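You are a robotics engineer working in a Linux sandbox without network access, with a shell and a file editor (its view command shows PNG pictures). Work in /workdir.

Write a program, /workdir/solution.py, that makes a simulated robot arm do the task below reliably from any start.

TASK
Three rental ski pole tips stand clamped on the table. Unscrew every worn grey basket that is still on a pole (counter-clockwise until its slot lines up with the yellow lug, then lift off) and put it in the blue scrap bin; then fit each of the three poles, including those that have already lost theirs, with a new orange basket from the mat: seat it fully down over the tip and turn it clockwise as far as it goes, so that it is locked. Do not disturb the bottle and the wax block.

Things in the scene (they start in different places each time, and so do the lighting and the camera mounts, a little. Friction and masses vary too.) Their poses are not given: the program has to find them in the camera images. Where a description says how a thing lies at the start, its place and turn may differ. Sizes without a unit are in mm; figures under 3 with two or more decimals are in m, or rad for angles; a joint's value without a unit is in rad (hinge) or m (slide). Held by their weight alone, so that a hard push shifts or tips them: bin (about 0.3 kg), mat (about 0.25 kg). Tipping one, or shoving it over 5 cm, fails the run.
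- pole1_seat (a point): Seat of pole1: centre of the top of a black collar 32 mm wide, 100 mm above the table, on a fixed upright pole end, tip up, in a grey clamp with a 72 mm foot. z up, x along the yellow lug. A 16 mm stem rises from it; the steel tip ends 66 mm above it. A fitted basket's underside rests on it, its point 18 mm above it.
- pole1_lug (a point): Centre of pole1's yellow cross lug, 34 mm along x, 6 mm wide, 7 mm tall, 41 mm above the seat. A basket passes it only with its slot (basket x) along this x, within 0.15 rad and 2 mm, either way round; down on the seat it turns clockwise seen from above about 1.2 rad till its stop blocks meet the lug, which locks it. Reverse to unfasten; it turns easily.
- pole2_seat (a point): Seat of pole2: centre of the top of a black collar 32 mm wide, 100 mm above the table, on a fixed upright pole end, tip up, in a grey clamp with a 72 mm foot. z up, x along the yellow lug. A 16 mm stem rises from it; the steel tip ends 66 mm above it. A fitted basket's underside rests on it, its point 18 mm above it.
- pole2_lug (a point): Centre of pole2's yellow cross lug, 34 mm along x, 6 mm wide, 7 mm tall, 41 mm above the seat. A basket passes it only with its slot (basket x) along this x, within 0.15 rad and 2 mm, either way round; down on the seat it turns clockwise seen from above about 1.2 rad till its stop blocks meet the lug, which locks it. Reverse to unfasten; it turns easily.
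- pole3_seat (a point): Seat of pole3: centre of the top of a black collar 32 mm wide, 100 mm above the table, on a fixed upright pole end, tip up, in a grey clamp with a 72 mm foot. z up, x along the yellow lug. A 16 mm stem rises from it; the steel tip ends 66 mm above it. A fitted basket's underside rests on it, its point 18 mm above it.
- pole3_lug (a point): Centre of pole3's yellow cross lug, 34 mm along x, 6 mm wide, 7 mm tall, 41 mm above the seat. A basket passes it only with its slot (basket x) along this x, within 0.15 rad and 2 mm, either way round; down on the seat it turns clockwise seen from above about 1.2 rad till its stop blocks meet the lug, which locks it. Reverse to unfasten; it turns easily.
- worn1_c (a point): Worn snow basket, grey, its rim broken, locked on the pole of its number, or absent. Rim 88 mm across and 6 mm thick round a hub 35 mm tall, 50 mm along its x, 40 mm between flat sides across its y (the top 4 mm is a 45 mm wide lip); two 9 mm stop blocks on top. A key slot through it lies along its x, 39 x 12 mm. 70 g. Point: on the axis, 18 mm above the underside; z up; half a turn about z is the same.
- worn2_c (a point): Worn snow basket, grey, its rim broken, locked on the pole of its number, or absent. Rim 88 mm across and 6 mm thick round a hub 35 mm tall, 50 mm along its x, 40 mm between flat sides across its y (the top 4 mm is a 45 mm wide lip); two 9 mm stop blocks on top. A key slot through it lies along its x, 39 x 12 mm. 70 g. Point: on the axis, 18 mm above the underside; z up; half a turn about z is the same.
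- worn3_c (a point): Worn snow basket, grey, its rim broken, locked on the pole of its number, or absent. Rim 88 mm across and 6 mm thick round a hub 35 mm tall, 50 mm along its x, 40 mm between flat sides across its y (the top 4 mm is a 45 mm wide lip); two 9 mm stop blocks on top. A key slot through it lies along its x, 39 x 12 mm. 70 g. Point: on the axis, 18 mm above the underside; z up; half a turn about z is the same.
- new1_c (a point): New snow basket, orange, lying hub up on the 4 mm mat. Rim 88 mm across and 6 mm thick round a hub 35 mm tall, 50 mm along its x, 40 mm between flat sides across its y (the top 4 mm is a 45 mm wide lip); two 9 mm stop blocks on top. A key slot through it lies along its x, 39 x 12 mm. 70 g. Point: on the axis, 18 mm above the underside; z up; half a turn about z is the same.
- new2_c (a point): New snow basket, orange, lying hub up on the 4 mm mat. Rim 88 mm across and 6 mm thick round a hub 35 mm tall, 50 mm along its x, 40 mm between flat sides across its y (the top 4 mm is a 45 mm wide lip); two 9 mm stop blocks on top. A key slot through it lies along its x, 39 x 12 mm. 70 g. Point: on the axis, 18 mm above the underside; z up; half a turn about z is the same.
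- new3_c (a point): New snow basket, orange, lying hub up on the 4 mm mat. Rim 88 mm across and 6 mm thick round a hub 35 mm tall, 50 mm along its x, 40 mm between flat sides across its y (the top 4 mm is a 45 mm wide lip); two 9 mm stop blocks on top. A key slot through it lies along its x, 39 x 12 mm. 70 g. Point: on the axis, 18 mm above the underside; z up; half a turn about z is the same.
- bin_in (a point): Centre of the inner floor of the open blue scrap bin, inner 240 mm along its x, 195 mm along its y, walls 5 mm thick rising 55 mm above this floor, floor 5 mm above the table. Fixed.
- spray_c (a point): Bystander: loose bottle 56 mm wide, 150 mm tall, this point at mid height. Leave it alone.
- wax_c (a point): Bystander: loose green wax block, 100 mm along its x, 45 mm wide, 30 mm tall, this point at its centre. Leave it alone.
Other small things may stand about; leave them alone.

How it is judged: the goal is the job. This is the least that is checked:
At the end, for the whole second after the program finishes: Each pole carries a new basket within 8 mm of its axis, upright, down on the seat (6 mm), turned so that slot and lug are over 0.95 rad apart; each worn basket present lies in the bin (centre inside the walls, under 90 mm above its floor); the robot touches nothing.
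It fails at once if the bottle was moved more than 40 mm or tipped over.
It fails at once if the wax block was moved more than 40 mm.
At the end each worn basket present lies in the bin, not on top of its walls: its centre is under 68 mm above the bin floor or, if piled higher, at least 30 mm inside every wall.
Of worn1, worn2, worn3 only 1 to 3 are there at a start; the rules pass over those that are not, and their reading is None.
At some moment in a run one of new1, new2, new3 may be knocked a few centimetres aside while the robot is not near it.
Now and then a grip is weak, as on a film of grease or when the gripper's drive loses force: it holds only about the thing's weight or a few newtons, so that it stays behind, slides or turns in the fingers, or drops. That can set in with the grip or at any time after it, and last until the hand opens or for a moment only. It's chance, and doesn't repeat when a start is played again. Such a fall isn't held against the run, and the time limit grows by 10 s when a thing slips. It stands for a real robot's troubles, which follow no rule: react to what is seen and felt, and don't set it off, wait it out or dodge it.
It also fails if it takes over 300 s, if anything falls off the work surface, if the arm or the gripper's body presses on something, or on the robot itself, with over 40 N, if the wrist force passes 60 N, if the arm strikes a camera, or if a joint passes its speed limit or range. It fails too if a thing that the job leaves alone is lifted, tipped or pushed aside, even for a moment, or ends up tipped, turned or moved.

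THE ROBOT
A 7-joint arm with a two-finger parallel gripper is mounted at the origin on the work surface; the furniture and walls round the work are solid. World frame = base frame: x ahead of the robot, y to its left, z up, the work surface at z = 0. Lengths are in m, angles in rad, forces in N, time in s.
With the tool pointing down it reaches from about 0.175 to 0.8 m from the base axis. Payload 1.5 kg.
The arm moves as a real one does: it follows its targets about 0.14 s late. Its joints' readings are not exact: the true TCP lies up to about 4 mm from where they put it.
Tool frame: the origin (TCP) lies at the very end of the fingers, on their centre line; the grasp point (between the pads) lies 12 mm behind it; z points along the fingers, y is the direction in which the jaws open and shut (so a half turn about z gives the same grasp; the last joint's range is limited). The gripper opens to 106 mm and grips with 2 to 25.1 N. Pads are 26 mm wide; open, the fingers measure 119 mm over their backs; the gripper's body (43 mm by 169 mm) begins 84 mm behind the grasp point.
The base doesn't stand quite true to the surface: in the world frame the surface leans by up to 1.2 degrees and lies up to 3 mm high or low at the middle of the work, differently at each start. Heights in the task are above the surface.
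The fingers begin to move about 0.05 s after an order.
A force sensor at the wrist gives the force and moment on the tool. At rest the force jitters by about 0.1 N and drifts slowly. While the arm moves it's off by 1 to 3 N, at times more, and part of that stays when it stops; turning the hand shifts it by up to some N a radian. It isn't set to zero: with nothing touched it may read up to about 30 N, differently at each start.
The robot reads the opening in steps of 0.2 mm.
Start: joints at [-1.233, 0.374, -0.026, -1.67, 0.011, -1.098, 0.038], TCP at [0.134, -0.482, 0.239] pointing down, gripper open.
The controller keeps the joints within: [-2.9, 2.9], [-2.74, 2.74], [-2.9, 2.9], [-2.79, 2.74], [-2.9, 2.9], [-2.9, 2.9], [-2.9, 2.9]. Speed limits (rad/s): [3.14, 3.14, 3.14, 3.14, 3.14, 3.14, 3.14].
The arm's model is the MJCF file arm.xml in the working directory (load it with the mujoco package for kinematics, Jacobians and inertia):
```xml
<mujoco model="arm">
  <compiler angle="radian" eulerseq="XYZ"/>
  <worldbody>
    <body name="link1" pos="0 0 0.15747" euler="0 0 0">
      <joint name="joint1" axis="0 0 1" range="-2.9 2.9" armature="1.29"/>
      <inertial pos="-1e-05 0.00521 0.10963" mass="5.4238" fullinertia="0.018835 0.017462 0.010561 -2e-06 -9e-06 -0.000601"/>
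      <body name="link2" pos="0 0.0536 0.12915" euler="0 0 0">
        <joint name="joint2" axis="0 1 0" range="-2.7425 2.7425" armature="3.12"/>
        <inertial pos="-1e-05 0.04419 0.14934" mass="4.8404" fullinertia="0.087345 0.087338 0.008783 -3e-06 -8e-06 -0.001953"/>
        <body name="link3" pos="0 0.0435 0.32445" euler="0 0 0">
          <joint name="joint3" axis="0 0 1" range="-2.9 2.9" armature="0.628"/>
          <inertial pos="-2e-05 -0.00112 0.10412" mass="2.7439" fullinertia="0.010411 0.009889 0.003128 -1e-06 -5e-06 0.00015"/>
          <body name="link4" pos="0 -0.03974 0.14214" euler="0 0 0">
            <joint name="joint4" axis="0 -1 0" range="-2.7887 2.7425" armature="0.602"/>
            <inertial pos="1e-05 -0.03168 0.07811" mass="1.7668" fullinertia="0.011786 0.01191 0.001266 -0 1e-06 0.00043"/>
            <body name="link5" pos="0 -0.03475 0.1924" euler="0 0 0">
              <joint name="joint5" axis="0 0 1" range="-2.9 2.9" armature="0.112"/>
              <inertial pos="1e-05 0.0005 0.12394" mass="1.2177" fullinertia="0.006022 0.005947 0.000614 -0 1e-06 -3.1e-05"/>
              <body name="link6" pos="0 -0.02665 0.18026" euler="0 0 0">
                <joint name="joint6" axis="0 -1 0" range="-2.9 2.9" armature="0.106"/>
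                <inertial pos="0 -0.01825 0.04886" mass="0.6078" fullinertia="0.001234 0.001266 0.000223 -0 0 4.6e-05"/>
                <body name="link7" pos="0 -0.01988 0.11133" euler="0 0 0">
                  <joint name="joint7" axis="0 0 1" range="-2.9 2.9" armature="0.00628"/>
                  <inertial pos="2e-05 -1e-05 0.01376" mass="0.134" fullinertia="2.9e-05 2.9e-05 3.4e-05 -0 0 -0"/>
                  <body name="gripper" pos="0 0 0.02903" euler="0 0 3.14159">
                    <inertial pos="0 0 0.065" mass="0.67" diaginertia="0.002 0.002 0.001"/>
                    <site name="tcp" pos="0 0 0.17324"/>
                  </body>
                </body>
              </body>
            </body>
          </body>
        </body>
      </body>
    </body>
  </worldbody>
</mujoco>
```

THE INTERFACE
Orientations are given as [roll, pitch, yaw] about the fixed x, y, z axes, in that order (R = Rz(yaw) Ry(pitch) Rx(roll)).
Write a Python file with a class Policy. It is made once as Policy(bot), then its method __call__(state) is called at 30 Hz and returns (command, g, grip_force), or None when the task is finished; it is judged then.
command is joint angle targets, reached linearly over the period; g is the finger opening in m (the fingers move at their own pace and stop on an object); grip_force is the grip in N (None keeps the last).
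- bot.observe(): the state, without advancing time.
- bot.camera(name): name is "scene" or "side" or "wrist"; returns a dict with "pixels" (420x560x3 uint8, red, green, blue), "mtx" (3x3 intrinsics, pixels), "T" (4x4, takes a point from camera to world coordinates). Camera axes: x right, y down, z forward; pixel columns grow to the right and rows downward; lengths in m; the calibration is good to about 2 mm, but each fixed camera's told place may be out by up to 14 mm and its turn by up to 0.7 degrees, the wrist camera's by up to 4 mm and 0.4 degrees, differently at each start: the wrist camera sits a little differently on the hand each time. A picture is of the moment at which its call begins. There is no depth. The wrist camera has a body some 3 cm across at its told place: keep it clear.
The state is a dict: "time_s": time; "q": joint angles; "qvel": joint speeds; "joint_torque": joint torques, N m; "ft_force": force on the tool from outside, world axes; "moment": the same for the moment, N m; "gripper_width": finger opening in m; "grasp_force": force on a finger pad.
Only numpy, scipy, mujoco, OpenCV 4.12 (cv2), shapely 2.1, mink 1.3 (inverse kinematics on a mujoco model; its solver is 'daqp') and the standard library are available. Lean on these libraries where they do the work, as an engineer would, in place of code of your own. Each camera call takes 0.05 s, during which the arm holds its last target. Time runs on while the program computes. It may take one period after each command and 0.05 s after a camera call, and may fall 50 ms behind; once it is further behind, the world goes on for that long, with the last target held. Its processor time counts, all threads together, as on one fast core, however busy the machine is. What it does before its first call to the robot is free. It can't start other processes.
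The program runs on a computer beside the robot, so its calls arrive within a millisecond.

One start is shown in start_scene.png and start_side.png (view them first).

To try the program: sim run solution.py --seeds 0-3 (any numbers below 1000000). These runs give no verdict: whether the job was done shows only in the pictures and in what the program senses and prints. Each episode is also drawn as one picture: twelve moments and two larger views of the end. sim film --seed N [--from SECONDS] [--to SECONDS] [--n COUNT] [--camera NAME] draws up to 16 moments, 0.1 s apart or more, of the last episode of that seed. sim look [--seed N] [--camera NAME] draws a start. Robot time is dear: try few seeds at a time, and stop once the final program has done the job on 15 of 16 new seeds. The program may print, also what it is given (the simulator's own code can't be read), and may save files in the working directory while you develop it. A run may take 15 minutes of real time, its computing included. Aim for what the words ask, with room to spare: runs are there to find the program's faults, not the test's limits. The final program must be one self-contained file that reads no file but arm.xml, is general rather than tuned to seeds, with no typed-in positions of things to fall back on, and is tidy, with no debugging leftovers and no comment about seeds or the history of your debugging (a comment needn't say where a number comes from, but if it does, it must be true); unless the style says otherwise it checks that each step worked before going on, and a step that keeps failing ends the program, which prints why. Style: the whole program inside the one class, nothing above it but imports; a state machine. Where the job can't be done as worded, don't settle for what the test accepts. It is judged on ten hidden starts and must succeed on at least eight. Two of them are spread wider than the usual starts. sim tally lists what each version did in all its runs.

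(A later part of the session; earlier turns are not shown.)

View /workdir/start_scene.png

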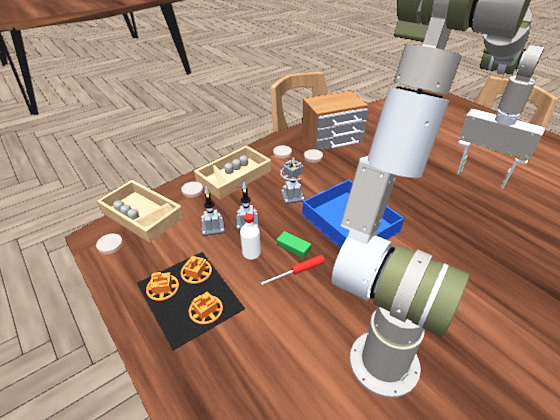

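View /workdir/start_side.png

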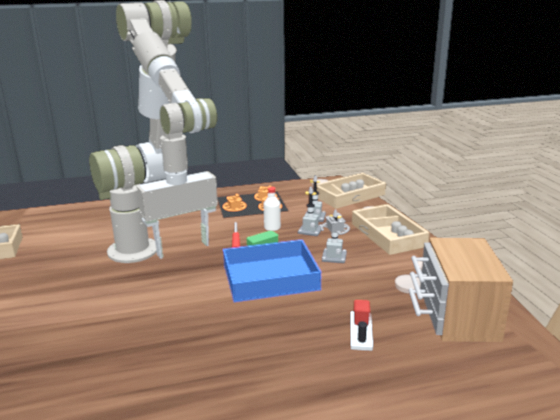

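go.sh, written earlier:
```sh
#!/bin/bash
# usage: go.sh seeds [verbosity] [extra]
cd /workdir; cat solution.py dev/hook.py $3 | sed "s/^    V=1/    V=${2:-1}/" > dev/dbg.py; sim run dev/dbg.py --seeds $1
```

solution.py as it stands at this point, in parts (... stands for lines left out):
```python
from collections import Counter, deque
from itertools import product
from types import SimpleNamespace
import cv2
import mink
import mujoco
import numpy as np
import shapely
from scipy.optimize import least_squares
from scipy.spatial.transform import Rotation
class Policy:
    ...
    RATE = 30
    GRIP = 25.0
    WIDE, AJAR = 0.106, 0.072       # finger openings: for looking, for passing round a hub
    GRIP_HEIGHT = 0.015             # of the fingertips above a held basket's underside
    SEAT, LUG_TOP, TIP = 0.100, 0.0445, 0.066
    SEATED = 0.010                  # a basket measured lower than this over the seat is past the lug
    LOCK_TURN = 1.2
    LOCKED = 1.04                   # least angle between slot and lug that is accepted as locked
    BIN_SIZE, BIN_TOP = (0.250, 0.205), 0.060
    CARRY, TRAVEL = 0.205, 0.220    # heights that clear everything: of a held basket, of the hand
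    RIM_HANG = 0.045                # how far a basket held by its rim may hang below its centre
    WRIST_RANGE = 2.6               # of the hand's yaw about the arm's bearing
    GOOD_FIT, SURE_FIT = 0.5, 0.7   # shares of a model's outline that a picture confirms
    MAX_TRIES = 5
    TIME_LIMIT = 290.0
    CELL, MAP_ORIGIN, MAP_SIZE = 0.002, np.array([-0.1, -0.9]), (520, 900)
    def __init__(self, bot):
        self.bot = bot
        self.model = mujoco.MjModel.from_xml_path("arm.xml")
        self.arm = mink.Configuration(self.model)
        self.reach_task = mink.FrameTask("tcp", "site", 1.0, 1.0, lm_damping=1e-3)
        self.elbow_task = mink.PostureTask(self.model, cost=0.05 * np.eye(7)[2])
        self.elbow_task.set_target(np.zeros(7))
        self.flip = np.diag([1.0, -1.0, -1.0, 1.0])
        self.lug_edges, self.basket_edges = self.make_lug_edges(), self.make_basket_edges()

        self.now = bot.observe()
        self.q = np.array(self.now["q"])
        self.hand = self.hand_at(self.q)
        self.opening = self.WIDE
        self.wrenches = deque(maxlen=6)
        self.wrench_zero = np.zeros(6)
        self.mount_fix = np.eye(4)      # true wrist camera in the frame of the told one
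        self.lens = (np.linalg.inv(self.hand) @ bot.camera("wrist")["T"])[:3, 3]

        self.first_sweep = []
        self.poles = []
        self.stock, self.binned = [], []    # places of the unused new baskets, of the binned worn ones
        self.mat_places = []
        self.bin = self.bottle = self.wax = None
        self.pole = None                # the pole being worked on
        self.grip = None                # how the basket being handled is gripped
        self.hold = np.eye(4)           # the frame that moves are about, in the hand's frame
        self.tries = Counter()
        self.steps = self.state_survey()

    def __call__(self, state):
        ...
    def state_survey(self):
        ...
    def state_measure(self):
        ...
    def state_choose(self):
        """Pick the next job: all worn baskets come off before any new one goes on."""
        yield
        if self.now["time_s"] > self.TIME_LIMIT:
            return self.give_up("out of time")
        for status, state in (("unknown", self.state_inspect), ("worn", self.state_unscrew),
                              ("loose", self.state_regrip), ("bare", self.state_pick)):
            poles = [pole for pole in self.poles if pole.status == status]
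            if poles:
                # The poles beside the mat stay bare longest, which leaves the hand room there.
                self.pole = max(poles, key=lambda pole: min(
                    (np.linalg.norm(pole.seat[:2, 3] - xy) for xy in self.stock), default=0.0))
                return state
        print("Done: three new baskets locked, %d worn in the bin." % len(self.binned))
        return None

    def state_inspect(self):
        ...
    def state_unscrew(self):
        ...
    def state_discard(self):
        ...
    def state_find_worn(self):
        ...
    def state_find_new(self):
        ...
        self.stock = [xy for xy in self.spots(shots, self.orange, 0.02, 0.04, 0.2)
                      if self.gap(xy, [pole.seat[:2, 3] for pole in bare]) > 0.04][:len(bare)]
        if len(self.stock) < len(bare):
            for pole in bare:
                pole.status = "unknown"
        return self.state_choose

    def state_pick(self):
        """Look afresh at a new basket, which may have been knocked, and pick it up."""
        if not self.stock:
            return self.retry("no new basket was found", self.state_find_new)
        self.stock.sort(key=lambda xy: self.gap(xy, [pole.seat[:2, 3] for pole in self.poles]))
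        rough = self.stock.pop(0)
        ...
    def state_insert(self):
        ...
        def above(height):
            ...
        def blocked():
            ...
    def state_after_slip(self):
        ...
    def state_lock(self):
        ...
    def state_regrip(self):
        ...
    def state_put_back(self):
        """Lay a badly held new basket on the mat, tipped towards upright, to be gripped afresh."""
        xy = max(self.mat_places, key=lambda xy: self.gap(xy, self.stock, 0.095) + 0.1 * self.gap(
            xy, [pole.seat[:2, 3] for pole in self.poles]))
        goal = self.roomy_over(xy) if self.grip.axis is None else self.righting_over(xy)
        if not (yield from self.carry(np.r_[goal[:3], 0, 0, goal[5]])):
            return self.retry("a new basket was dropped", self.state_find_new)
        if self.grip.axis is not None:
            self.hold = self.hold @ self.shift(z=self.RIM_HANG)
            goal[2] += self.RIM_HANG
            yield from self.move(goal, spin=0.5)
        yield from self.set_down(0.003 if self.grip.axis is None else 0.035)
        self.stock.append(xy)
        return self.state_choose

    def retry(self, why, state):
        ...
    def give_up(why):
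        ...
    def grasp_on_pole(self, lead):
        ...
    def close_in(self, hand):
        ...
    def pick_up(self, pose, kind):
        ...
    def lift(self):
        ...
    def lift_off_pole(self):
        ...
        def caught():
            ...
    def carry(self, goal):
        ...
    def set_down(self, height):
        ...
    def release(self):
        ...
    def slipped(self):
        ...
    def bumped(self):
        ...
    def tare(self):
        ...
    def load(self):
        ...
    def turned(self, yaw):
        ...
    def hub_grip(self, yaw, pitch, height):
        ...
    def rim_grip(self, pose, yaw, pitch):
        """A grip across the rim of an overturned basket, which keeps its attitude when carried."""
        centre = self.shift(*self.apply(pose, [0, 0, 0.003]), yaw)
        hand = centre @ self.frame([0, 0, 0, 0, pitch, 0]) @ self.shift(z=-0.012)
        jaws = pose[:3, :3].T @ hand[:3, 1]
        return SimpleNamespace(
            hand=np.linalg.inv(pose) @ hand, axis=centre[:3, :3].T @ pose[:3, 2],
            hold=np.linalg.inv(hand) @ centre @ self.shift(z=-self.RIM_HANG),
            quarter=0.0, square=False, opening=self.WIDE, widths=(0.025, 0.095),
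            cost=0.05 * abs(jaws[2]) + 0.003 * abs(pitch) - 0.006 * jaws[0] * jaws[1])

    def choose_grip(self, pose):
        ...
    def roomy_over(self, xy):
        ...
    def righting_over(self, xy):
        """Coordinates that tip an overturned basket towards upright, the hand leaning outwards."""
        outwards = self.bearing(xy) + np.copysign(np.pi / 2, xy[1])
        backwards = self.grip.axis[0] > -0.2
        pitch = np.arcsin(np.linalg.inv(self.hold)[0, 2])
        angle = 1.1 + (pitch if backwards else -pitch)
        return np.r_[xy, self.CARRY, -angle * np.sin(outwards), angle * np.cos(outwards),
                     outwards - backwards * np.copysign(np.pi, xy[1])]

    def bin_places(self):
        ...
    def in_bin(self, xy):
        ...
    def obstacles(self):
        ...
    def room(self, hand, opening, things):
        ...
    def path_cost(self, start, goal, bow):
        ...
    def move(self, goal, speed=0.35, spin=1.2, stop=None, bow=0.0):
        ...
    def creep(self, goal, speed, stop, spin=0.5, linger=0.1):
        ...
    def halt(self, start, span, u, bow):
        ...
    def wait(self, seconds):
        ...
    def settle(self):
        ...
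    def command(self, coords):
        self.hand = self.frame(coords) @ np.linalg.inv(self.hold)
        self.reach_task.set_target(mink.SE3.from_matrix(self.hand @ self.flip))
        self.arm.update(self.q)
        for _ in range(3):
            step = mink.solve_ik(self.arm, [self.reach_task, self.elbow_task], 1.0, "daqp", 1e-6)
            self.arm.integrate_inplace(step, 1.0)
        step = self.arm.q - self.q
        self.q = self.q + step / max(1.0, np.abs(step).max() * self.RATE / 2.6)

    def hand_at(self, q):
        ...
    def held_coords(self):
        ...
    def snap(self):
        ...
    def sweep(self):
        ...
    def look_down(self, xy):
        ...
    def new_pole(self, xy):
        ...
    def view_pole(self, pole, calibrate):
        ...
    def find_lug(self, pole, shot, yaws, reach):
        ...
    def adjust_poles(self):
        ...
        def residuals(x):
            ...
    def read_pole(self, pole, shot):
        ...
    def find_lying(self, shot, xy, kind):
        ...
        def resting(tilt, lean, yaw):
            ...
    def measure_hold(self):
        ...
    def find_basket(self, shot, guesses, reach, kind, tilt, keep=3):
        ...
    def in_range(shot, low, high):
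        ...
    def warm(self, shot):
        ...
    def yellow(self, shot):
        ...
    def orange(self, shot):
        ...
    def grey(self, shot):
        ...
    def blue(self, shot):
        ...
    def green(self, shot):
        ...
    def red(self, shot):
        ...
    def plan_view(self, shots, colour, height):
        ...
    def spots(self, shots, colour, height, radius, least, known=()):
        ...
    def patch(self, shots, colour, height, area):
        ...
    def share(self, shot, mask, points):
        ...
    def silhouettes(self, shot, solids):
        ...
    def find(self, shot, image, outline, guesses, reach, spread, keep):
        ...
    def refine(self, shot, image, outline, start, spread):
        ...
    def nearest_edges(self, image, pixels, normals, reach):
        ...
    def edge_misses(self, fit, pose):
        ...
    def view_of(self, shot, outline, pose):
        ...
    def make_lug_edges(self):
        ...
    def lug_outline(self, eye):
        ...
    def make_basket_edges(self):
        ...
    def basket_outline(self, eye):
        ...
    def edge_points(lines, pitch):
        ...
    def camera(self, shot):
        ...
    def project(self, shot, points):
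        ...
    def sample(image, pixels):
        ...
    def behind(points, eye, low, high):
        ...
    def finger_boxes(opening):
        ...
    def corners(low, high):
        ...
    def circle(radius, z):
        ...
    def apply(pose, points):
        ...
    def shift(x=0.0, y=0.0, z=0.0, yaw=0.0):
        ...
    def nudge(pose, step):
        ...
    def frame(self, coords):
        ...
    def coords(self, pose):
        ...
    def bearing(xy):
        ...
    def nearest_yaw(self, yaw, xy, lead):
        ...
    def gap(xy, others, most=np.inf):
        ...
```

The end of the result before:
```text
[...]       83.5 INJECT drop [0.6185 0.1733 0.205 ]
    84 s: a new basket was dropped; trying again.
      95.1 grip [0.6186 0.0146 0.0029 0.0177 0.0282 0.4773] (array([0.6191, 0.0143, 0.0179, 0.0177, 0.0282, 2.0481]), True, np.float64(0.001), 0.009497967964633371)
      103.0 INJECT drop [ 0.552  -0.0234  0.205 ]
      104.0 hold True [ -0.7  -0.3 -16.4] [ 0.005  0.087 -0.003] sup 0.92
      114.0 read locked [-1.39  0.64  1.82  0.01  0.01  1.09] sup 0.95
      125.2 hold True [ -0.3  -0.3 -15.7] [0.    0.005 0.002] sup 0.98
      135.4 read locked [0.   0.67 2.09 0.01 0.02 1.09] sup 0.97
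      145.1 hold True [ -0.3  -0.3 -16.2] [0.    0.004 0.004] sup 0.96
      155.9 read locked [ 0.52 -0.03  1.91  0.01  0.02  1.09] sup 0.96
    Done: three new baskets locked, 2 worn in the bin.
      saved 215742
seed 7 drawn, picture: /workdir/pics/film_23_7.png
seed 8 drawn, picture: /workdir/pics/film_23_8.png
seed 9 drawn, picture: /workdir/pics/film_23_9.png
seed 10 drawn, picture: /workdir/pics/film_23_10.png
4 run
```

```bash
cd /workdir; cat > dev/ed.py <<'E'
import re
class Ed:
    def __init__(s): s.s=open('/workdir/solution.py').read()
    def rep(s,a,b):
        assert s.s.count(a)==1,(s.s.count(a),a); s.s=s.s.replace(a,b)
    def method(s,name,new):
        m=re.search(r'    def %s\(self.*?(?=\n    (def |@static|# -----))'%name,s.s,re.S); assert m,name
        s.s=s.s[:m.start()]+new.strip('\n')+'\n'+s.s[m.end():] if new.strip() else s.s[:m.start()]+s.s[m.end()+1:]
    def save(s): open('/workdir/solution.py','w').write(s.s)
E
python - <<'E'
from dev.ed import Ed
e=Ed()
e.rep("np.copysign(np.pi / 2, xy[1])","np.copysign(2.0, xy[1])")
e.rep('''        self.flip =''','''        self.limits = [mink.ConfigurationLimit(self.model, min_distance_from_limits=0.1)]
        self.flip =''')
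e.rep('''[self.reach_task, self.elbow_task], 1.0, "daqp", 1e-6)''','''[self.reach_task, self.elbow_task], 1.0, "daqp", 1e-6,
                                 limits=self.limits)''')
e.rep("else 0.035)","else 0.045)")
e.rep('''        jaws = pose[:3, :3].T @ hand[:3, 1]
''','''        axis, jaws = centre[:3, :3].T @ pose[:3, 2], pose[:3, :3].T @ hand[:3, 1]
        whole_rim = jaws[0] * jaws[1]   # a worn rim is unbroken across this diagonal
''')
e.rep("axis=centre[:3, :3].T @ pose[:3, 2],","axis=axis,")
e.rep("- 0.006 * jaws[0] * jaws[1])","+ 0.004 * (axis[0] < -0.2) - 0.006 * whole_rim)")
e.save()
E
python -m dev.t2 | cut -c1-110 | sed -n '1p;3p;9p;17p;21p'
cat > dev/flip.py <<'E'

_Q=Policy
class Policy(_Q):
    _k=0
    def state_choose(s):
        for p in s.poles:
            if p.status=='worn' and s._k==0 and len([q for q in s.poles if q.status=='bare'])==0: break
        r=yield from super().state_choose()
        return r
    def choose_grip(s,pose):
        if s._k==0 and s.steps.__name__=='state_pick':
            c=s.coords(pose); want=s.bearing(c)-np.copysign(2.0,c[1])*0+np.copysign(2.0-np.pi,c[1])
            k=min(range(4),key=lambda k:abs((c[5]+k*np.pi/2-want+np.pi)%(2*np.pi)-np.pi))
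            s.stock=s.stock; return s.hub_grip(k*np.pi/2,0.6,0.018)
        return super().choose_grip(pose)
    def state_pick(s):
        if s._k==0:
            s.stock.sort(key=lambda xy:-abs(s.bearing(xy))); keep=s.stock[1:]; s.stock=s.stock[:1]
            r=yield from super().state_pick(); s.stock+=keep; return r
        return (yield from super().state_pick())
    def state_put_back(s):
        if s._k==0:
            s._k=1; xy=s.held_coords()[:2]; xy=xy*0.52/np.linalg.norm(xy); s.grip.axis=np.array([1,0,0]); g=s.righting_over(xy); g[3:5]*=(1.1+.6+.35)/(1.7)
            yield from s.move(np.r_[g[:3],0,0,g[5]])
            a=s.held_coords()
            s.hold=np.eye(4); a=s.held_coords(); b=a.copy(); b[3:5]=g[3:5]/2.05*1.4; yield from s.move(b,spin=.5); b[2]=.085; yield from s.move(b,speed=.1,stop=s.bumped)
            s.opening=.106; yield from s.wait(1); yield from s.release(); return s.state_find_new
        return (yield from super().state_put_back())
E
cat > dev/rand.py <<'E'

_Q=Policy
class Policy(_Q):
    def __init__(s,bot):
        super().__init__(bot); s._rng=np.random.default_rng(int(s._tag)+7); s._n=4; s._open=0; s._weak=False; s._next=s._rng.uniform(0,8)
    def __call__(s,st):
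        r=super().__call__(st)
        if r is None: return r
        held=s.opening==0 and not np.allclose(s.hold,np.eye(4))
        if held and s._n and st['time_s']<170:
            s._next-=1/30
            if s._next<0:
                s._n-=1; s._next=s._rng.uniform(2,10); s._open=s._rng.choice([2,2,3,8]); s.p('INJECT',s._open,s.steps.__name__,s.held_coords()[:3])
        if s._open>0:
            s._open-=1; return r[0],st['gripper_width']+0.001 if st['gripper_width']<0.047 else st['gripper_width'],r[2]
        return r
E
dev/go.sh 4-5 1 dev/flip.py | grep -v -e mount -e bottle;  dev/go.sh 11-14 1 dev/rand.py| grep -v -e mount -e bottle
```

```text
[0.35 0.27] 0.8 0 [2.671 0.   ] [2.8   0.013] [ 1.8   1.3  -0.67 -2.06 -0.86 -0.48  2.8 ] tilt 1.0 handz [-0.7
[0.35 0.27] -0.8 0 [2.225 0.   ] [2.264 0.   ] [ 1.25  0.98  0.   -2.22 -1.43 -1.09  0.07] tilt 1.0 handz [-0.
[0.6  0.32] 0.8 0 [2.297 0.   ] [2.657 0.   ] [ 0.87  1.12  0.   -1.59 -1.4  -1.13  2.66] tilt 1.0 handz [-0.7
[ 0.3 -0.3] 0.8 0 [2.486 0.   ] [2.8   0.007] [-1.8   0.94  0.45 -2.11  1.03 -0.83 -2.8 ] tilt 1.0 handz [-0.8
[ 0.58 -0.25] 0.8 0 [2.161 0.   ] [2.52 0.  ] [-0.86  1.07  0.   -1.5   1.28 -1.19 -2.52] tilt 1.0 handz [-0.6
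seed 4: ran (234.71 s, 14.79 s of it while the program computed)
  peaks (forces smoothed over 0.04 s; joint_speed as a share of its limit): {'wrist_N': 9.11, 'joint_speed': 0.67}
  printed:
      21.3 read bare None sup 0.00
      21.3 read bare None sup 0.00
      21.3 read worn [-0.53  0.02  1.56 -0.    0.02  1.1 ] sup 0.83
    48 s: a new basket could only be gripped awkwardly; trying again.
      81.2 hold True [  0.   -0.1 -15.6] [ 0.002  0.004 -0.   ] sup 0.95
      91.4 read locked [ 0.03 -0.07  2.31 -0.    0.01  1.09] sup 0.97
      92.9 fit 29 new [ 0.436   0.18    0.0482  0.1712 -3.123   3.1577] sup 0.86 cpu 1.82
    101 s: a new basket could only be gripped awkwardly; trying again.
      122.0 hold True [  0.   -0.2 -15.7] [0.002 0.004 0.002] sup 0.95
      132.8 read locked [ 0.   -0.37  2.37 -0.    0.02  1.09] sup 0.96
      134.5 fit 35 new [ 0.4185  0.301   0.0451 -0.4916 -1.6536  3.5357] sup 0.65 cpu 1.93
    144 s: a new basket could only be gripped awkwardly; trying again.
      158.6 fit 37 new [ 0.4276  0.3015  0.0483  0.5706 -3.0825  1.6938] sup 0.85 cpu 1.96
    167 s: a new basket could only be gripped awkwardly; trying again.
      179.3 fit 39 new [ 0.4192  0.3027  0.0489 -0.7656 -1.5368  3.395 ] sup 0.67 cpu 1.96
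    189 s: a new basket could only be gripped awkwardly; trying again.
      203.5 fit 41 new [ 0.42    0.3077  0.0489  3.0631 -0.4589 -2.133 ] sup 0.87 cpu 2.01
    212 s: a new basket could only be gripped awkwardly; trying again.
      224.4 fit 43 new [ 0.4235  0.3228  0.0423  0.7114  1.9412 -0.3615] sup 0.78 cpu 2.00
      224.4 grip [ 0.4235  0.3228  0.0423  0.7114  1.9412 -0.3615] (array([ 0.426 ,  0.3219,  0.0288,  0.    ,  0.    , -0.3513]), False, np.float64(6.141060793023057e-05), 0.11537632285887649)
    Giving up: a new basket could only be gripped awkwardly.
      saved 193674
seed 5: ran (165.75 s, 4.52 s of it while the program computed)
  peaks (forces smoothed over 0.04 s; joint_speed as a share of its limit): {'wrist_N': 13.73, 'joint_speed': 0.65}
  printed:
      20.9 read bare None sup 0.00
      20.9 read bare None sup 0.00
      20.9 read worn [0.01 0.68 1.77 0.02 0.   1.1 ] sup 0.78
    30 s: a worn basket did not come off; trying again.
      31.2 read worn [-1.63  0.91  1.74  0.02  0.   -0.4 ] sup 0.79
    54 s: a new basket could only be gripped awkwardly; trying again.
      88.5 hold True [ -0.3  -0.2 -15.7] [-0.002  0.004  0.002] sup 0.98
      99.5 read locked [0.58 0.41 3.04 0.01 0.   1.1 ] sup 0.97
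      110.4 hold True [ -0.2  -0.2 -15.8] [-0.001  0.005  0.002] sup 0.96
      121.4 read locked [0.78 0.09 2.35 0.02 0.   1.09] sup 0.97
      123.5 fit 34 new [ 0.3086 -0.4065  0.028  -1.2387  1.6662 -4.0532] sup 0.78 cpu 1.96
      123.5 grip [ 0.3086 -0.4065  0.028  -1.2387  1.6662 -4.0532] (array([ 0.3107, -0.405 ,  0.0146, -0.    , -0.    ,  0.6393]), False, np.float64(0.00011950095450154844), 0.24453085094111934)
    133 s: a new basket could only be gripped awkwardly; trying again.
      153.2 hold True [ -0.1  -0.  -15.9] [0.002 0.001 0.   ] sup 0.96
      163.9 read locked [0.47 0.39 2.21 0.02 0.   1.09] sup 0.98
    Done: three new baskets locked, 1 worn in the bin.
      saved 204651
seed 4 drawn, picture: /workdir/pics/film_25_4.png
seed 5 drawn, picture: /workdir/pics/film_25_5.png
2 run
seed 11: ran (138.02 s, 1.67 s of it while the program computed)
  peaks (forces smoothed over 0.04 s; joint_speed as a share of its limit): {'wrist_N': 11.25, 'joint_speed': 0.79}
  printed:
      20.8 read worn [ 0.41 -0.68  1.05 -0.01 -0.01  1.09] sup 0.78
      20.8 read worn [ 0.2  -0.57 -0.11 -0.01 -0.    1.08] sup 0.74
      20.8 read worn [ 0.28 -0.57  0.96 -0.01 -0.    1.09] sup 0.76
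      30.2 INJECT 2 state_discard [0.4418 0.2401 0.205 ]
      40.4 INJECT 2 state_unscrew [0.5209 0.0427 0.0943]
      42.6 INJECT 2 state_unscrew [0.5207 0.0432 0.1044]
      45.8 INJECT 2 state_discard [0.4822 0.3186 0.205 ]
      81.4 hold True [ -0.3   0.3 -15.8] [-0.001  0.004 -0.002] sup 0.91
      92.2 read locked [ 0.04 -0.45  1.84 -0.01 -0.01  1.09] sup 0.88
      103.7 hold True [ -0.1   0.  -15.5] [-0.008  0.001  0.   ] sup 0.89
      114.4 read locked [ 0.17 -0.6   0.87 -0.01 -0.    1.08] sup 0.87
      125.6 hold True [ -0.1   0.5 -15.4] [ 0.006  0.005 -0.003] sup 0.88
      136.3 read locked [ 0.1  -0.37  1.79 -0.01 -0.01  1.09] sup 0.88
    Done: three new baskets locked, 3 worn in the bin.
      saved 234444
seed 12: ran (167.33 s, 2.92 s of it while the program computed)
  peaks (forces smoothed over 0.04 s; joint_speed as a share of its limit): {'wrist_N': 8.7, 'joint_speed': 0.65}
  printed:
      21.6 read bare None sup 0.00
      21.6 read bare None sup 0.00
      21.6 read worn [ 0.51 -0.37  1.77 -0.01 -0.    1.09] sup 0.79
    27 s: could not grip a worn basket; trying again.
      29.2 read worn [ 0.71 -0.34  1.94 -0.01 -0.    1.09] sup 0.79
      34.6 INJECT 2 state_unscrew [0.5471 0.1038 0.1038]
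      52.7 INJECT 8 state_pick [ 0.5474 -0.4017  0.0167]
    55 s: could not pick up a new basket; trying again.
    63 s: could not pick up a new basket; trying again.
      73.2 hold True [  0.1  -0.2 -15.4] [ 0.003  0.002 -0.   ] sup 0.97
      75.2 INJECT 2 state_insert [0.547  0.1039 0.1447]
    77 s: a new basket slipped over the pole; trying again.
      77.5 read loose [ 1.   -1.51  2.68 -0.01 -0.01 -0.01] sup 1.00
    81 s: a new basket is seated but not locked; trying again.
      84.6 read loose [ 0.92 -1.37  2.66 -0.   -0.01  0.55] sup 0.96
    88 s: a new basket is seated but not locked; trying again.
      93.3 read locked [ 0.54 -0.32  2.68 -0.   -0.01  1.09] sup 0.97
      101.9 INJECT 3 state_insert [ 0.3461 -0.3338  0.205 ]
    102 s: a new basket was dropped; trying again.
      121.8 hold True [ -0.1  -0.4 -15.9] [-0.002  0.004  0.002] sup 0.96
      130.0 read loose [ 0.49 -0.07  2.62 -0.   -0.01  0.54] sup 0.96
    133 s: a new basket is seated but not locked; trying again.
      138.2 read locked [ 0.41 -0.31  2.65 -0.   -0.01  1.09] sup 0.98
      148.1 hold True [ -0.2  -0.3 -16.3] [ 0.001  0.003 -0.001] sup 0.95
      157.2 read loose [ 0.6   0.84  2.43 -0.   -0.01  0.74] sup 0.98
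    161 s: a new basket is seated but not locked; trying again.
      165.5 read locked [ 0.48 -0.27  2.37 -0.   -0.01  1.09] sup 0.98
    Done: three new baskets locked, 1 worn in the bin.
      saved 210526
seed 13: ran (191.57 s, 4.48 s of it while the program computed)
  peaks (forces smoothed over 0.04 s; joint_speed as a share of its limit): {'wrist_N': 16.13, 'joint_speed': 0.73}
  printed:
      21.5 read bare None sup 0.00
      21.5 read worn [-0.21  0.08  1.63  0.    0.01  1.09] sup 0.81
      21.5 read worn [-0.3  -0.01  2.07  0.01  0.01  1.09] sup 0.81
    31 s: a worn basket did not come off; trying again.
      32.2 read worn [-0.78  0.09  1.89  0.01  0.01  0.55] sup 0.78
      36.2 INJECT 8 state_unscrew [0.5582 0.1205 0.1023]
      40.3 INJECT 8 state_discard [0.4468 0.3144 0.205 ]
      42.9 INJECT 2 state_discard [0.433  0.3384 0.0413]
    56 s: a worn basket did not come off; trying again.
      57.6 read worn [-0.17 -0.41  1.99  0.    0.01  0.63] sup 0.82
      65.2 INJECT 8 state_discard [ 0.5452 -0.0228  0.205 ]
    66 s: a worn basket was dropped; trying again.
      76.6 fit 25 worn [ 0.5006  0.0387  0.0372 -2.0697 -0.1278  3.2118] sup 0.68 cpu 2.06
      76.6 grip [ 0.5006  0.0387  0.0372 -2.0697 -0.1278  3.2118] (array([0.5004, 0.0413, 0.0238, 0.    , 0.    , 1.6325]), False, np.float64(5.0968225573801246e-05), 0.00930155689144751)
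      106.7 hold True [ -0.4   0.1 -15.4] [-0.003  0.     0.001] sup 0.97
      115.3 read loose [ 1.04 -1.2   2.94  0.    0.01  0.6 ] sup 0.95
    119 s: a new basket is seated but not locked; trying again.
      123.7 read loose [ 0.48 -1.02  2.76  0.    0.01  1.  ] sup 0.96
    128 s: a new basket is seated but not locked; trying again.
      132.8 read locked [-0.22  0.02  2.91  0.    0.01  1.09] sup 0.97
      144.2 hold True [ -0.7   0.2 -15.4] [-0.001  0.004 -0.001] sup 0.98
      152.6 read loose [ 0.56 -1.63  2.75  0.    0.01  0.49] sup 0.94
    156 s: a new basket is seated but not locked; trying again.
      160.7 read loose [ 0.1  -1.46  2.74  0.    0.01  0.87] sup 0.97
    165 s: a new basket is seated but not locked; trying again.
      170.0 read locked [-0.31 -0.02  2.69  0.    0.01  1.09] sup 0.97
      180.1 hold True [ -0.4   0.2 -15.8] [-0.001  0.004 -0.003] sup 0.97
      189.7 read locked [-0.12  0.05  2.09  0.    0.01  1.07] sup 0.96
    Done: three new baskets locked, 2 worn in the bin.
      saved 202465
seed 14: ran (173.01 s, 6.72 s of it while the program computed)
  peaks (forces smoothed over 0.04 s; joint_speed as a share of its limit): {'wrist_N': 11.14, 'joint_speed': 0.7}
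  printed:
      20.9 read bare None sup 0.00
      20.9 read bare None sup 0.00
      20.9 read worn [ 0.44 -0.15  2.   -0.   -0.01  1.08] sup 0.81
      27.6 INJECT 2 state_unscrew [ 0.6446 -0.1738  0.1102]
      44.7 INJECT 8 state_pick [0.5343 0.1649 0.0284]
    47 s: could not pick up a new basket; trying again.
      57.0 INJECT 8 state_insert [ 0.6156 -0.0894  0.205 ]
    58 s: a new basket was dropped; trying again.
      68.2 fit 27 new [ 0.5345  0.0401  0.0446  1.816  -2.5329  0.0709] sup 0.84 cpu 1.94
    78 s: a new basket could only be gripped awkwardly; trying again.
      82.7 INJECT 2 state_put_back [0.534 0.166 0.25 ]
      92.1 fit 29 new [0.5212 0.1668 0.0405 1.4646 1.4677 0.7956] sup 0.78 cpu 1.98
      92.1 grip [0.5212 0.1668 0.0405 1.4646 1.4677 0.7956] (array([ 0.5231,  0.165 ,  0.027 , -0.    ,  0.    , -0.7844]), False, np.float64(5.520679756752331e-05), 0.010879976281346451)
    101 s: a new basket could only be gripped awkwardly; trying again.
      121.3 hold True [ -0.3  -0.4 -15.4] [-0.005  0.005  0.001] sup 0.92
      131.7 read locked [ 0.52 -0.34  1.86 -0.   -0.01  1.08] sup 0.93
      141.6 hold True [ -0.   -0.3 -15.4] [-0.    -0.001  0.003] sup 0.92
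      151.4 read locked [ 0.85 -0.13  1.34 -0.   -0.01  1.09] sup 0.97
      161.3 hold True [ -0.   -0.1 -15.4] [ 0.003 -0.006 -0.001] sup 0.92
      171.2 read locked [ 0.3  -0.27  1.27 -0.   -0.01  1.09] sup 0.95
    Done: three new baskets locked, 1 worn in the bin.
      saved 218030
seed 11 drawn, picture: /workdir/pics/film_29_11.png
seed 12 drawn, picture: /workdir/pics/film_29_12.png
seed 13 drawn, picture: /workdir/pics/film_29_13.png
seed 14 drawn, picture: /workdir/pics/film_29_14.png
4 run
```

```bash
cd /workdir; python -m dev.lg 202465 26 31 4; echo; python -m dev.lg 202465 110.5 113.5 3; echo;  python -m dev.lg 210526 125.5 128.5 3; python -c "
from dev.u import *
p=policy();sh,f,l=loadrun(193674);p.mount_fix=f[-1][4]
t=[]
for i in (35,36,39,40,43,44):
    x=[q for q in f if q[0]==i][-1];print(i,x[3],x[2][:3,2],x[2][:3,3]);t.append(overlay(p,sh[i],x[2],half=90))
cv2.imwrite('m.png',np.vstack([np.hstack(t[::2]),np.hstack(t[1::2])]))
"; sim film --seed 4 --from 142 --to 155 --n 16 --camera side
```

View /workdir/m.png

```text
26.10 unscrew [ 0.5586  0.1205  0.102  -1.3685] [0.1 0.1 0. ] [ 0.05  0.04 -0.19  0.   -0.    0.  ] 0.0447 25.0
26.23 unscrew [ 0.5586  0.1205  0.102  -1.3114] [0.  0.1 0. ] [ 0.18  0.04 -0.34  0.    0.01  0.  ] 0.0447 25.0
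26.37 unscrew [ 0.5586  0.1205  0.102  -1.2012] [0.1 0.  0. ] [ 0.05 -0.1  -0.02 -0.02 -0.   -0.03] 0.0447 25.0
26.50 unscrew [ 0.5586  0.1205  0.102  -1.0446] [ 0.1 -0.   0. ] [ 0.46  0.02  0.24 -0.04  0.03 -0.09] 0.0447 25.0
26.63 unscrew [ 0.5587  0.1205  0.102  -0.8602] [0.1 0.  0.1] [ 0.13 -0.28  0.01 -0.03  0.03 -0.16] 0.0447 25.0
26.77 unscrew [ 0.5587  0.1205  0.102  -0.6725] [0.1 0.  0.1] [ 0.25 -0.58  0.3  -0.04  0.03 -0.26] 0.0447 25.0
26.90 unscrew [ 0.5587  0.1205  0.102  -0.7593] [0.2 0.1 0.1] [ 0.74 -0.18  0.91 -0.06  0.05 -0.33] 0.0447 25.0
27.03 unscrew [ 0.5587  0.1205  0.102  -0.7593] [0.2 0.1 0.2] [ 0.16  0.05  0.43 -0.04  0.04 -0.36] 0.0447 25.0
27.17 unscrew [ 0.5587  0.1205  0.102  -0.7593] [0.2 0.1 0.1] [ 0.11 -0.21  1.29 -0.06  0.07 -0.34] 0.0447 25.0
27.30 unscrew [ 0.5587  0.1205  0.102  -0.7593] [0.2 0.1 0.1] [ 0.27 -0.18  1.09 -0.05  0.06 -0.36] 0.0447 25.0
27.43 unscrew [ 0.5587  0.1205  0.102  -0.7593] [0.2 0.1 0.1] [ 0.27 -0.18  1.43 -0.03  0.05 -0.35] 0.0447 25.0
27.57 unscrew [ 0.5587  0.1205  0.1045 -0.7593] [-0.2  0.1 -2.4] [-0.44 -0.22  0.46  0.03  0.05  0.01] 0.0447 25.0
27.70 unscrew [ 0.5587  0.1205  0.107  -0.7593] [-1.4 -0.2 -4.8] [ 0.07 -0.25 -2.12 -0.02  0.02  0.03] 0.0447 25.0
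27.83 unscrew [ 0.5587  0.1205  0.1095 -0.7593] [-1.7 -0.3 -4.8] [  0.79  -1.18 -10.48  -0.25  -0.03   0.02] 0.0447 25.0
27.97 unscrew [ 0.5587  0.1205  0.1047 -0.7593] [-1.8 -0.3  0.1] [  1.87  -0.69 -11.82  -0.19  -0.34   0.05] 0.0447 25.0
28.10 unscrew [ 0.5587  0.1205  0.1046 -0.7532] [-1.7 -0.3  0.1] [-0.69 -0.91 -8.45 -0.14  0.11  0.05] 0.0447 25.0
28.23 unscrew [ 0.5587  0.1205  0.1039 -0.6961] [-1.4 -0.1  0.8] [-1.59 -0.96 -7.6  -0.13  0.25  0.02] 0.0447 25.0
28.37 unscrew [ 0.5587  0.1205  0.1043 -0.6793] [-0.3  0.3  0.3] [-0.84 -0.05 -5.83 -0.05  0.16  0.01] 0.0447 25.0
28.50 unscrew [ 0.5587  0.1205  0.1068 -0.6793] [ 0.1  0.4 -2.2] [-0.83  0.05 -5.87 -0.07  0.16 -0.03] 0.0447 25.0
28.63 unscrew [ 0.5587  0.1205  0.1047 -0.6793] [0.1 0.5 0. ] [  1.23  -0.16 -11.35  -0.07  -0.23  -0.02] 0.0447 25.0
28.77 unscrew [ 0.5587  0.1205  0.1047 -0.6793] [-0.   0.5  0.1] [  2.13  -0.45 -14.91  -0.09  -0.43  -0.03] 0.0447 25.0
28.90 unscrew [ 0.5587  0.1205  0.1046 -0.7   ] [-0.   0.5  0.2] [  1.5   -0.4  -14.09  -0.1   -0.28  -0.04] 0.0447 25.0
29.03 unscrew [ 0.5587  0.1205  0.1039 -0.7983] [-0.3  0.5  0.8] [  0.59  -0.4  -12.93  -0.07  -0.1    0.06] 0.0447 25.0
29.17 unscrew [ 0.5587  0.1205  0.1037 -0.8393] [-0.6  0.6  1. ] [ -0.43   0.23 -11.51  -0.01   0.1    0.07] 0.0447 25.0
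29.30 unscrew [ 0.5587  0.1205  0.1043 -0.8393] [-0.4  0.6  0.3] [ -0.64  -0.16 -11.17  -0.     0.09   0.1 ] 0.0447 25.0
29.43 unscrew [ 0.5587  0.1205  0.1193 -0.8393] [-0.4  0.6  0.3] [ -0.9    0.23 -10.84   0.02   0.14   0.09] 0.0447 25.0
29.57 unscrew [ 0.5587  0.1205  0.1193 -0.8393] [ 3.3 -0.3  3.4] [ 0.8  -0.31  0.04 -0.01 -0.04  0.06] 0.0553 0.0
29.70 unscrew [ 0.5587  0.1205  0.1193 -0.8393] [ 2.  -0.4  2. ] [-0.41 -0.16 -1.3  -0.02  0.05  0.06] 0.0708 0.0
29.83 unscrew [ 0.5587  0.1205  0.1193 -0.8393] [ 1.4 -0.8  1.5] [-0.53 -0.18 -1.76 -0.03  0.05  0.08] 0.0720 0.0
29.97 unscrew [ 0.5587  0.1205  0.1214 -0.8393] [ 0.8 -0.4 -1.2] [-0.4   0.25 -1.29 -0.03  0.07  0.08] 0.0720 0.0
30.10 unscrew [ 0.5587  0.1205  0.1382 -0.8393] [ -0.7  -0.3 -17.9] [-0.33  0.13 -2.04 -0.01  0.01  0.08] 0.0720 0.0
30.23 unscrew [ 0.5587  0.1205  0.1697 -0.8393] [ -2.   -0.5 -36.6] [-0.43 -0.54 -1.85 -0.04  0.04  0.07] 0.0720 0.0
30.37 unscrew [ 0.5587  0.1205  0.2011 -0.8393] [ -0.9  -0.2 -38.8] [-0.26 -0.41 -2.19 -0.02  0.06  0.07] 0.0720 0.0
30.50 unscrew [ 0.5587  0.1205  0.2179 -0.8393] [  0.1  -0.  -23.7] [-0.64  0.05 -1.6  -0.01  0.05  0.09] 0.0720 0.0
30.63 choose [ 0.5587  0.1205  0.22   -0.8393] [ 0.4 -0.1 -5.4] [ 0.1   0.3  -0.65 -0.02  0.05  0.07] 0.0720 0.0
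30.77 inspect [ 0.5576  0.1204  0.22   -0.8238] [ 0.7 -0.2 -1.1] [-0.4  -0.29 -1.3  -0.03  0.05  0.07] 0.0769 0.0
30.90 inspect [ 0.5517  0.1203  0.22   -0.7387] [ 6.1  0.  -0.7] [-0.23 -0.14 -1.83 -0.03  0.02  0.07] 0.1012 0.0

110.60 insert [ 0.5588  0.1204  0.1008 -0.2899] [ 0.1 -0.   2. ] [ 0.05  0.35  1.79  0.02  0.08 -0.  ] 0.0447 25.0
110.70 insert [ 0.5588  0.1204  0.0996 -0.2899] [ 0.3 -0.1  3. ] [-1.22 -0.06  5.77  0.01  0.36 -0.  ] 0.0447 25.0
110.80 insert [ 0.5588  0.1204  0.1026 -0.2899] [ 0.5 -0.1 -0. ] [-2.44 -0.05 10.37  0.04  0.63  0.  ] 0.0447 25.0
110.90 insert [ 0.5588  0.1204  0.1026 -0.2899] [ 0.5 -0.1  0. ] [-1.87 -0.18  9.05  0.05  0.48 -0.  ] 0.0447 25.0
111.00 lock [ 0.5588  0.1204  0.1026 -0.2899] [ 0.4 -0.1  0.1] [-0.99  0.17  6.89  0.06  0.3  -0.01] 0.0447 25.0
111.10 lock [ 0.5588  0.1204  0.1026 -0.2899] [ 0.3 -0.1  0.1] [-1.05  0.1   6.74  0.08  0.26  0.01] 0.0447 25.0
111.20 lock [ 0.5588  0.1204  0.1026 -0.2899] [ 0.3 -0.1  0.1] [-0.76 -0.17  6.83  0.06  0.25  0.01] 0.0447 25.0
111.30 lock [ 0.5588  0.1204  0.1026 -0.2899] [ 0.3 -0.1  0.1] [-0.83  0.    6.6   0.08  0.23 -0.02] 0.0447 25.0
111.40 lock [ 0.5588  0.1204  0.1026 -0.3355] [ 0.3 -0.1  0.1] [-0.06 -0.13 -0.11 -0.    0.    0.  ] 0.0447 25.0
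111.50 lock [ 0.5588  0.1204  0.1026 -0.4039] [ 0.4 -0.2  0.1] [ 0.23 -0.13 -0.44 -0.07 -0.04  0.03] 0.0447 25.0
111.60 lock [ 0.5588  0.1204  0.1026 -0.4723] [ 0.5 -0.5  0.1] [-0.42 -0.88 -0.62 -0.17 -0.1   0.03] 0.0447 25.0
111.70 lock [ 0.5588  0.1204  0.1026 -0.5407] [ 0.6 -0.6  0.1] [-0.25 -0.85 -0.11 -0.21 -0.13  0.06] 0.0447 25.0
111.80 lock [ 0.5588  0.1204  0.1026 -0.6091] [ 0.6 -0.7  0.1] [ 0.44 -0.66 -0.86 -0.22 -0.12  0.07] 0.0447 25.0
111.90 lock [ 0.5588  0.1204  0.1026 -0.6775] [ 0.6 -0.6  0.1] [ 0.75 -0.75 -1.33 -0.22 -0.16  0.1 ] 0.0447 25.0
112.00 lock [ 0.5588  0.1204  0.1026 -0.7459] [ 0.7 -0.6  0.1] [-0.25 -0.9  -1.32 -0.22 -0.15  0.14] 0.0447 25.0
112.10 lock [ 0.5588  0.1204  0.1026 -0.8144] [ 0.8 -0.7  0.2] [ 0.78 -0.82 -1.35 -0.22 -0.15  0.15] 0.0447 25.0
112.20 lock [ 0.5588  0.1204  0.1026 -0.8828] [ 0.8 -0.9  0.2] [ 0.46 -1.52 -2.45 -0.23 -0.17  0.19] 0.0447 25.0
112.30 lock [ 0.5588  0.1204  0.1026 -0.9512] [ 0.9 -1.1  0.2] [ 0.64 -1.56 -1.73 -0.24 -0.18  0.22] 0.0447 25.0
112.40 lock [ 0.5588  0.1204  0.1026 -0.8848] [ 0.8 -1.3  0.2] [-0.02 -1.8  -1.49 -0.26 -0.18  0.23] 0.0447 25.0
112.50 lock [ 0.5588  0.1204  0.1026 -0.8848] [ 0.8 -1.2  0.2] [ 0.44 -1.03 -1.8  -0.18 -0.2   0.22] 0.0447 25.0
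112.60 lock [ 0.5589  0.1201  0.118  -0.8859] [ 0.9 -0.9  0.2] [ 0.69 -0.52 -1.81 -0.09 -0.26  0.22] 0.0447 25.0
112.70 lock [ 0.5589  0.1201  0.118  -0.8859] [-0.7 -0.3 -1.3] [ 0.76 -0.38 -7.04  0.02 -0.28  0.22] 0.0553 0.0
112.80 lock [ 0.5589  0.1201  0.118  -0.8859] [-0.2 -0.4 -0.7] [ 0.99  0.14 -5.52  0.01 -0.33  0.21] 0.0696 0.0
112.90 lock [ 0.5589  0.1201  0.118  -0.8859] [-0.8 -0.2 -1.2] [ 0.45 -0.05 -6.45  0.02 -0.29  0.21] 0.0716 0.0
113.00 lock [ 0.5589  0.1201  0.118  -0.8859] [-0.7 -0.2 -0.8] [ 0.59 -0.1  -6.1   0.01 -0.29  0.21] 0.0720 0.0
113.10 lock [ 0.5589  0.1201  0.1201 -0.8859] [-0.8 -0.  -2.8] [ 0.68  0.15 -6.4  -0.   -0.3   0.21] 0.0720 0.0
113.20 lock [ 0.5589  0.1201  0.1312 -0.8859] [ -1.1  -0.1 -13.2] [ 0.48  0.07 -6.9  -0.   -0.29  0.22] 0.0720 0.0
113.30 lock [ 0.5589  0.1201  0.152  -0.8859] [ -1.5  -0.1 -28.2] [ 0.49 -0.44 -7.46 -0.   -0.3   0.23] 0.0720 0.0
113.40 lock [ 0.5589  0.1201  0.1777 -0.8859] [ -0.9  -0.1 -38.2] [ 0.65 -0.45 -6.21 -0.01 -0.29  0.2 ] 0.0720 0.0

125.53 insert [ 0.6494  0.0223  0.1073 -0.0051] [ 0.  -0.   1.9] [ 0.03  0.01  0.09 -0.   -0.01  0.  ] 0.0447 25.0
125.62 insert [ 0.6494  0.0223  0.1062 -0.0051] [ 0.  -0.   1.9] [-0.19  0.18 -0.09 -0.01  0.   -0.01] 0.0447 25.0
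125.72 insert [ 0.6494  0.0223  0.105  -0.0051] [ 0.  -0.1  1.9] [ 0.18  0.04  0.12 -0.    0.01 -0.01] 0.0447 25.0
125.83 insert [ 0.6494  0.0223  0.1038 -0.0051] [ 0.3 -0.   2.8] [-0.54  0.69  3.57  0.01  0.16 -0.02] 0.0447 25.0
125.92 insert [ 0.6494  0.0223  0.1065 -0.0051] [ 0.3 -0.  -0. ] [-2.05  1.09  7.68  0.08  0.47 -0.01] 0.0447 25.0
126.03 insert [ 0.6494  0.0223  0.1065 -0.0051] [ 0.3 -0.  -0. ] [-2.29  1.41  9.27  0.09  0.53 -0.02] 0.0447 25.0
126.12 lock [ 0.6494  0.0223  0.1065 -0.0051] [ 0.3 -0.   0. ] [-0.91  0.98  6.9   0.09  0.26 -0.03] 0.0447 25.0
126.22 lock [ 0.6494  0.0223  0.1065 -0.0051] [ 0.3 -0.   0. ] [-0.73  1.01  6.66  0.06  0.2  -0.03] 0.0447 25.0
126.33 lock [ 0.6494  0.0223  0.1065 -0.0051] [ 0.3 -0.   0. ] [-0.37  1.08  6.32  0.07  0.17 -0.02] 0.0447 25.0
126.42 lock [ 0.6494  0.0223  0.1065 -0.0051] [ 0.3 -0.   0. ] [-0.43  0.89  6.53  0.06  0.18 -0.01] 0.0447 25.0
126.53 lock [ 0.6494  0.0223  0.1065 -0.0279] [ 0.3 -0.   0. ] [-0.04 -0.07 -0.18 -0.01 -0.01 -0.02] 0.0447 25.0
126.62 lock [ 0.6494  0.0223  0.1065 -0.0963] [ 0.4 -0.1  0. ] [ 0.32 -0.47 -0.42 -0.05 -0.09  0.01] 0.0447 25.0
126.72 lock [ 0.6494  0.0223  0.1065 -0.1647] [ 0.7 -0.4  0. ] [ 1.19 -0.71 -1.44 -0.12 -0.24  0.04] 0.0447 25.0
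126.83 lock [ 0.6494  0.0223  0.1065 -0.2331] [ 0.7 -0.6  0. ] [ 0.84 -1.31 -1.09 -0.15 -0.26  0.09] 0.0447 25.0
126.92 lock [ 0.6494  0.0223  0.1065 -0.3015] [ 0.5 -0.6  0. ] [ 0.93 -0.99 -1.05 -0.17 -0.21  0.11] 0.0447 25.0
127.03 lock [ 0.6494  0.0223  0.1065 -0.3699] [ 0.4 -0.6  0. ] [ 0.67 -0.66 -0.74 -0.11 -0.14  0.13] 0.0447 25.0
127.12 lock [ 0.6494  0.0223  0.1065 -0.4383] [ 0.3 -0.5  0. ] [ 0.24 -0.54 -0.8  -0.08 -0.12  0.18] 0.0447 25.0
127.22 lock [ 0.6494  0.0223  0.1065 -0.5067] [ 0.4 -0.5  0. ] [ 0.13 -0.64 -1.55 -0.02 -0.12  0.18] 0.0447 25.0
127.33 lock [ 0.6494  0.0223  0.1065 -0.5751] [ 0.4 -0.5  0. ] [ 0.03 -0.55 -1.5   0.   -0.12  0.2 ] 0.0447 25.0
127.42 lock [ 0.6494  0.0223  0.1065 -0.5328] [ 0.3 -0.5  0. ] [-0.05 -0.94 -0.79  0.06 -0.06  0.23] 0.0447 25.0
127.53 lock [ 0.6494  0.0223  0.1065 -0.5328] [ 0.2 -0.3  0. ] [ 0.44 -0.38 -0.88  0.04 -0.04  0.22] 0.0447 25.0
127.62 lock [ 0.6497  0.0226  0.1224 -0.5349] [ 0.4 -0.5  0. ] [ 0.49 -0.34 -0.99  0.03 -0.15  0.21] 0.0447 25.0
127.72 lock [ 0.6497  0.0226  0.1224 -0.5349] [-0.4 -0.4 -0.8] [-0.4  -0.55 -5.31 -0.04 -0.1   0.23] 0.0494 0.0
127.83 lock [ 0.6497  0.0226  0.1224 -0.5349] [-0.4 -0.1 -0.9] [ 0.61 -0.65 -5.82 -0.04 -0.12  0.23] 0.0669 0.0
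127.92 lock [ 0.6497  0.0226  0.1224 -0.5349] [-0.7 -0.1 -1.3] [ 0.55 -0.17 -6.36 -0.05 -0.11  0.23] 0.0714 0.0
128.03 lock [ 0.6497  0.0226  0.1224 -0.5349] [-0.3 -0.1 -0.6] [ 0.84 -0.93 -5.27 -0.04 -0.14  0.23] 0.0720 0.0
128.12 lock [ 0.6497  0.0226  0.1231 -0.5349] [-0.7 -0.  -1.7] [ 0.92 -0.68 -6.18 -0.04 -0.12  0.22] 0.0720 0.0
128.22 lock [ 0.6497  0.0226  0.1303 -0.5349] [-0.5 -0.1 -8.3] [ 0.79 -0.54 -5.48 -0.04 -0.15  0.22] 0.0720 0.0
128.32 lock [ 0.6497  0.0226  0.1475 -0.5349] [ -1.3  -0.  -22.6] [ 0.49 -0.51 -6.51 -0.04 -0.11  0.22] 0.0720 0.0
128.43 lock [ 0.6497  0.0226  0.1712 -0.5349] [ -1.1  -0.  -34.5] [ 0.54 -0.89 -6.57 -0.04 -0.12  0.24] 0.0720 0.0
35 0.6523809523809524 [-0.9471  0.2816 -0.1538] [0.4185 0.301  0.0451]
36 0.5185185185185185 [-0.9353  0.2788 -0.2179] [0.4304 0.297  0.0523]
39 0.6698564593301436 [-0.8855  0.4411 -0.1457] [0.4192 0.3027 0.0489]
40 0.4878048780487805 [-0.8743  0.4344 -0.2167] [0.4304 0.2968 0.0521]
43 0.7767857142857143 [ 0.8255 -0.3025 -0.4765] [0.4235 0.3228 0.0423]
44 0.7605633802816901 [ 0.8291 -0.3024 -0.4702] [0.4242 0.3221 0.0428]
picture: /workdir/pics/part_2_4.png
```

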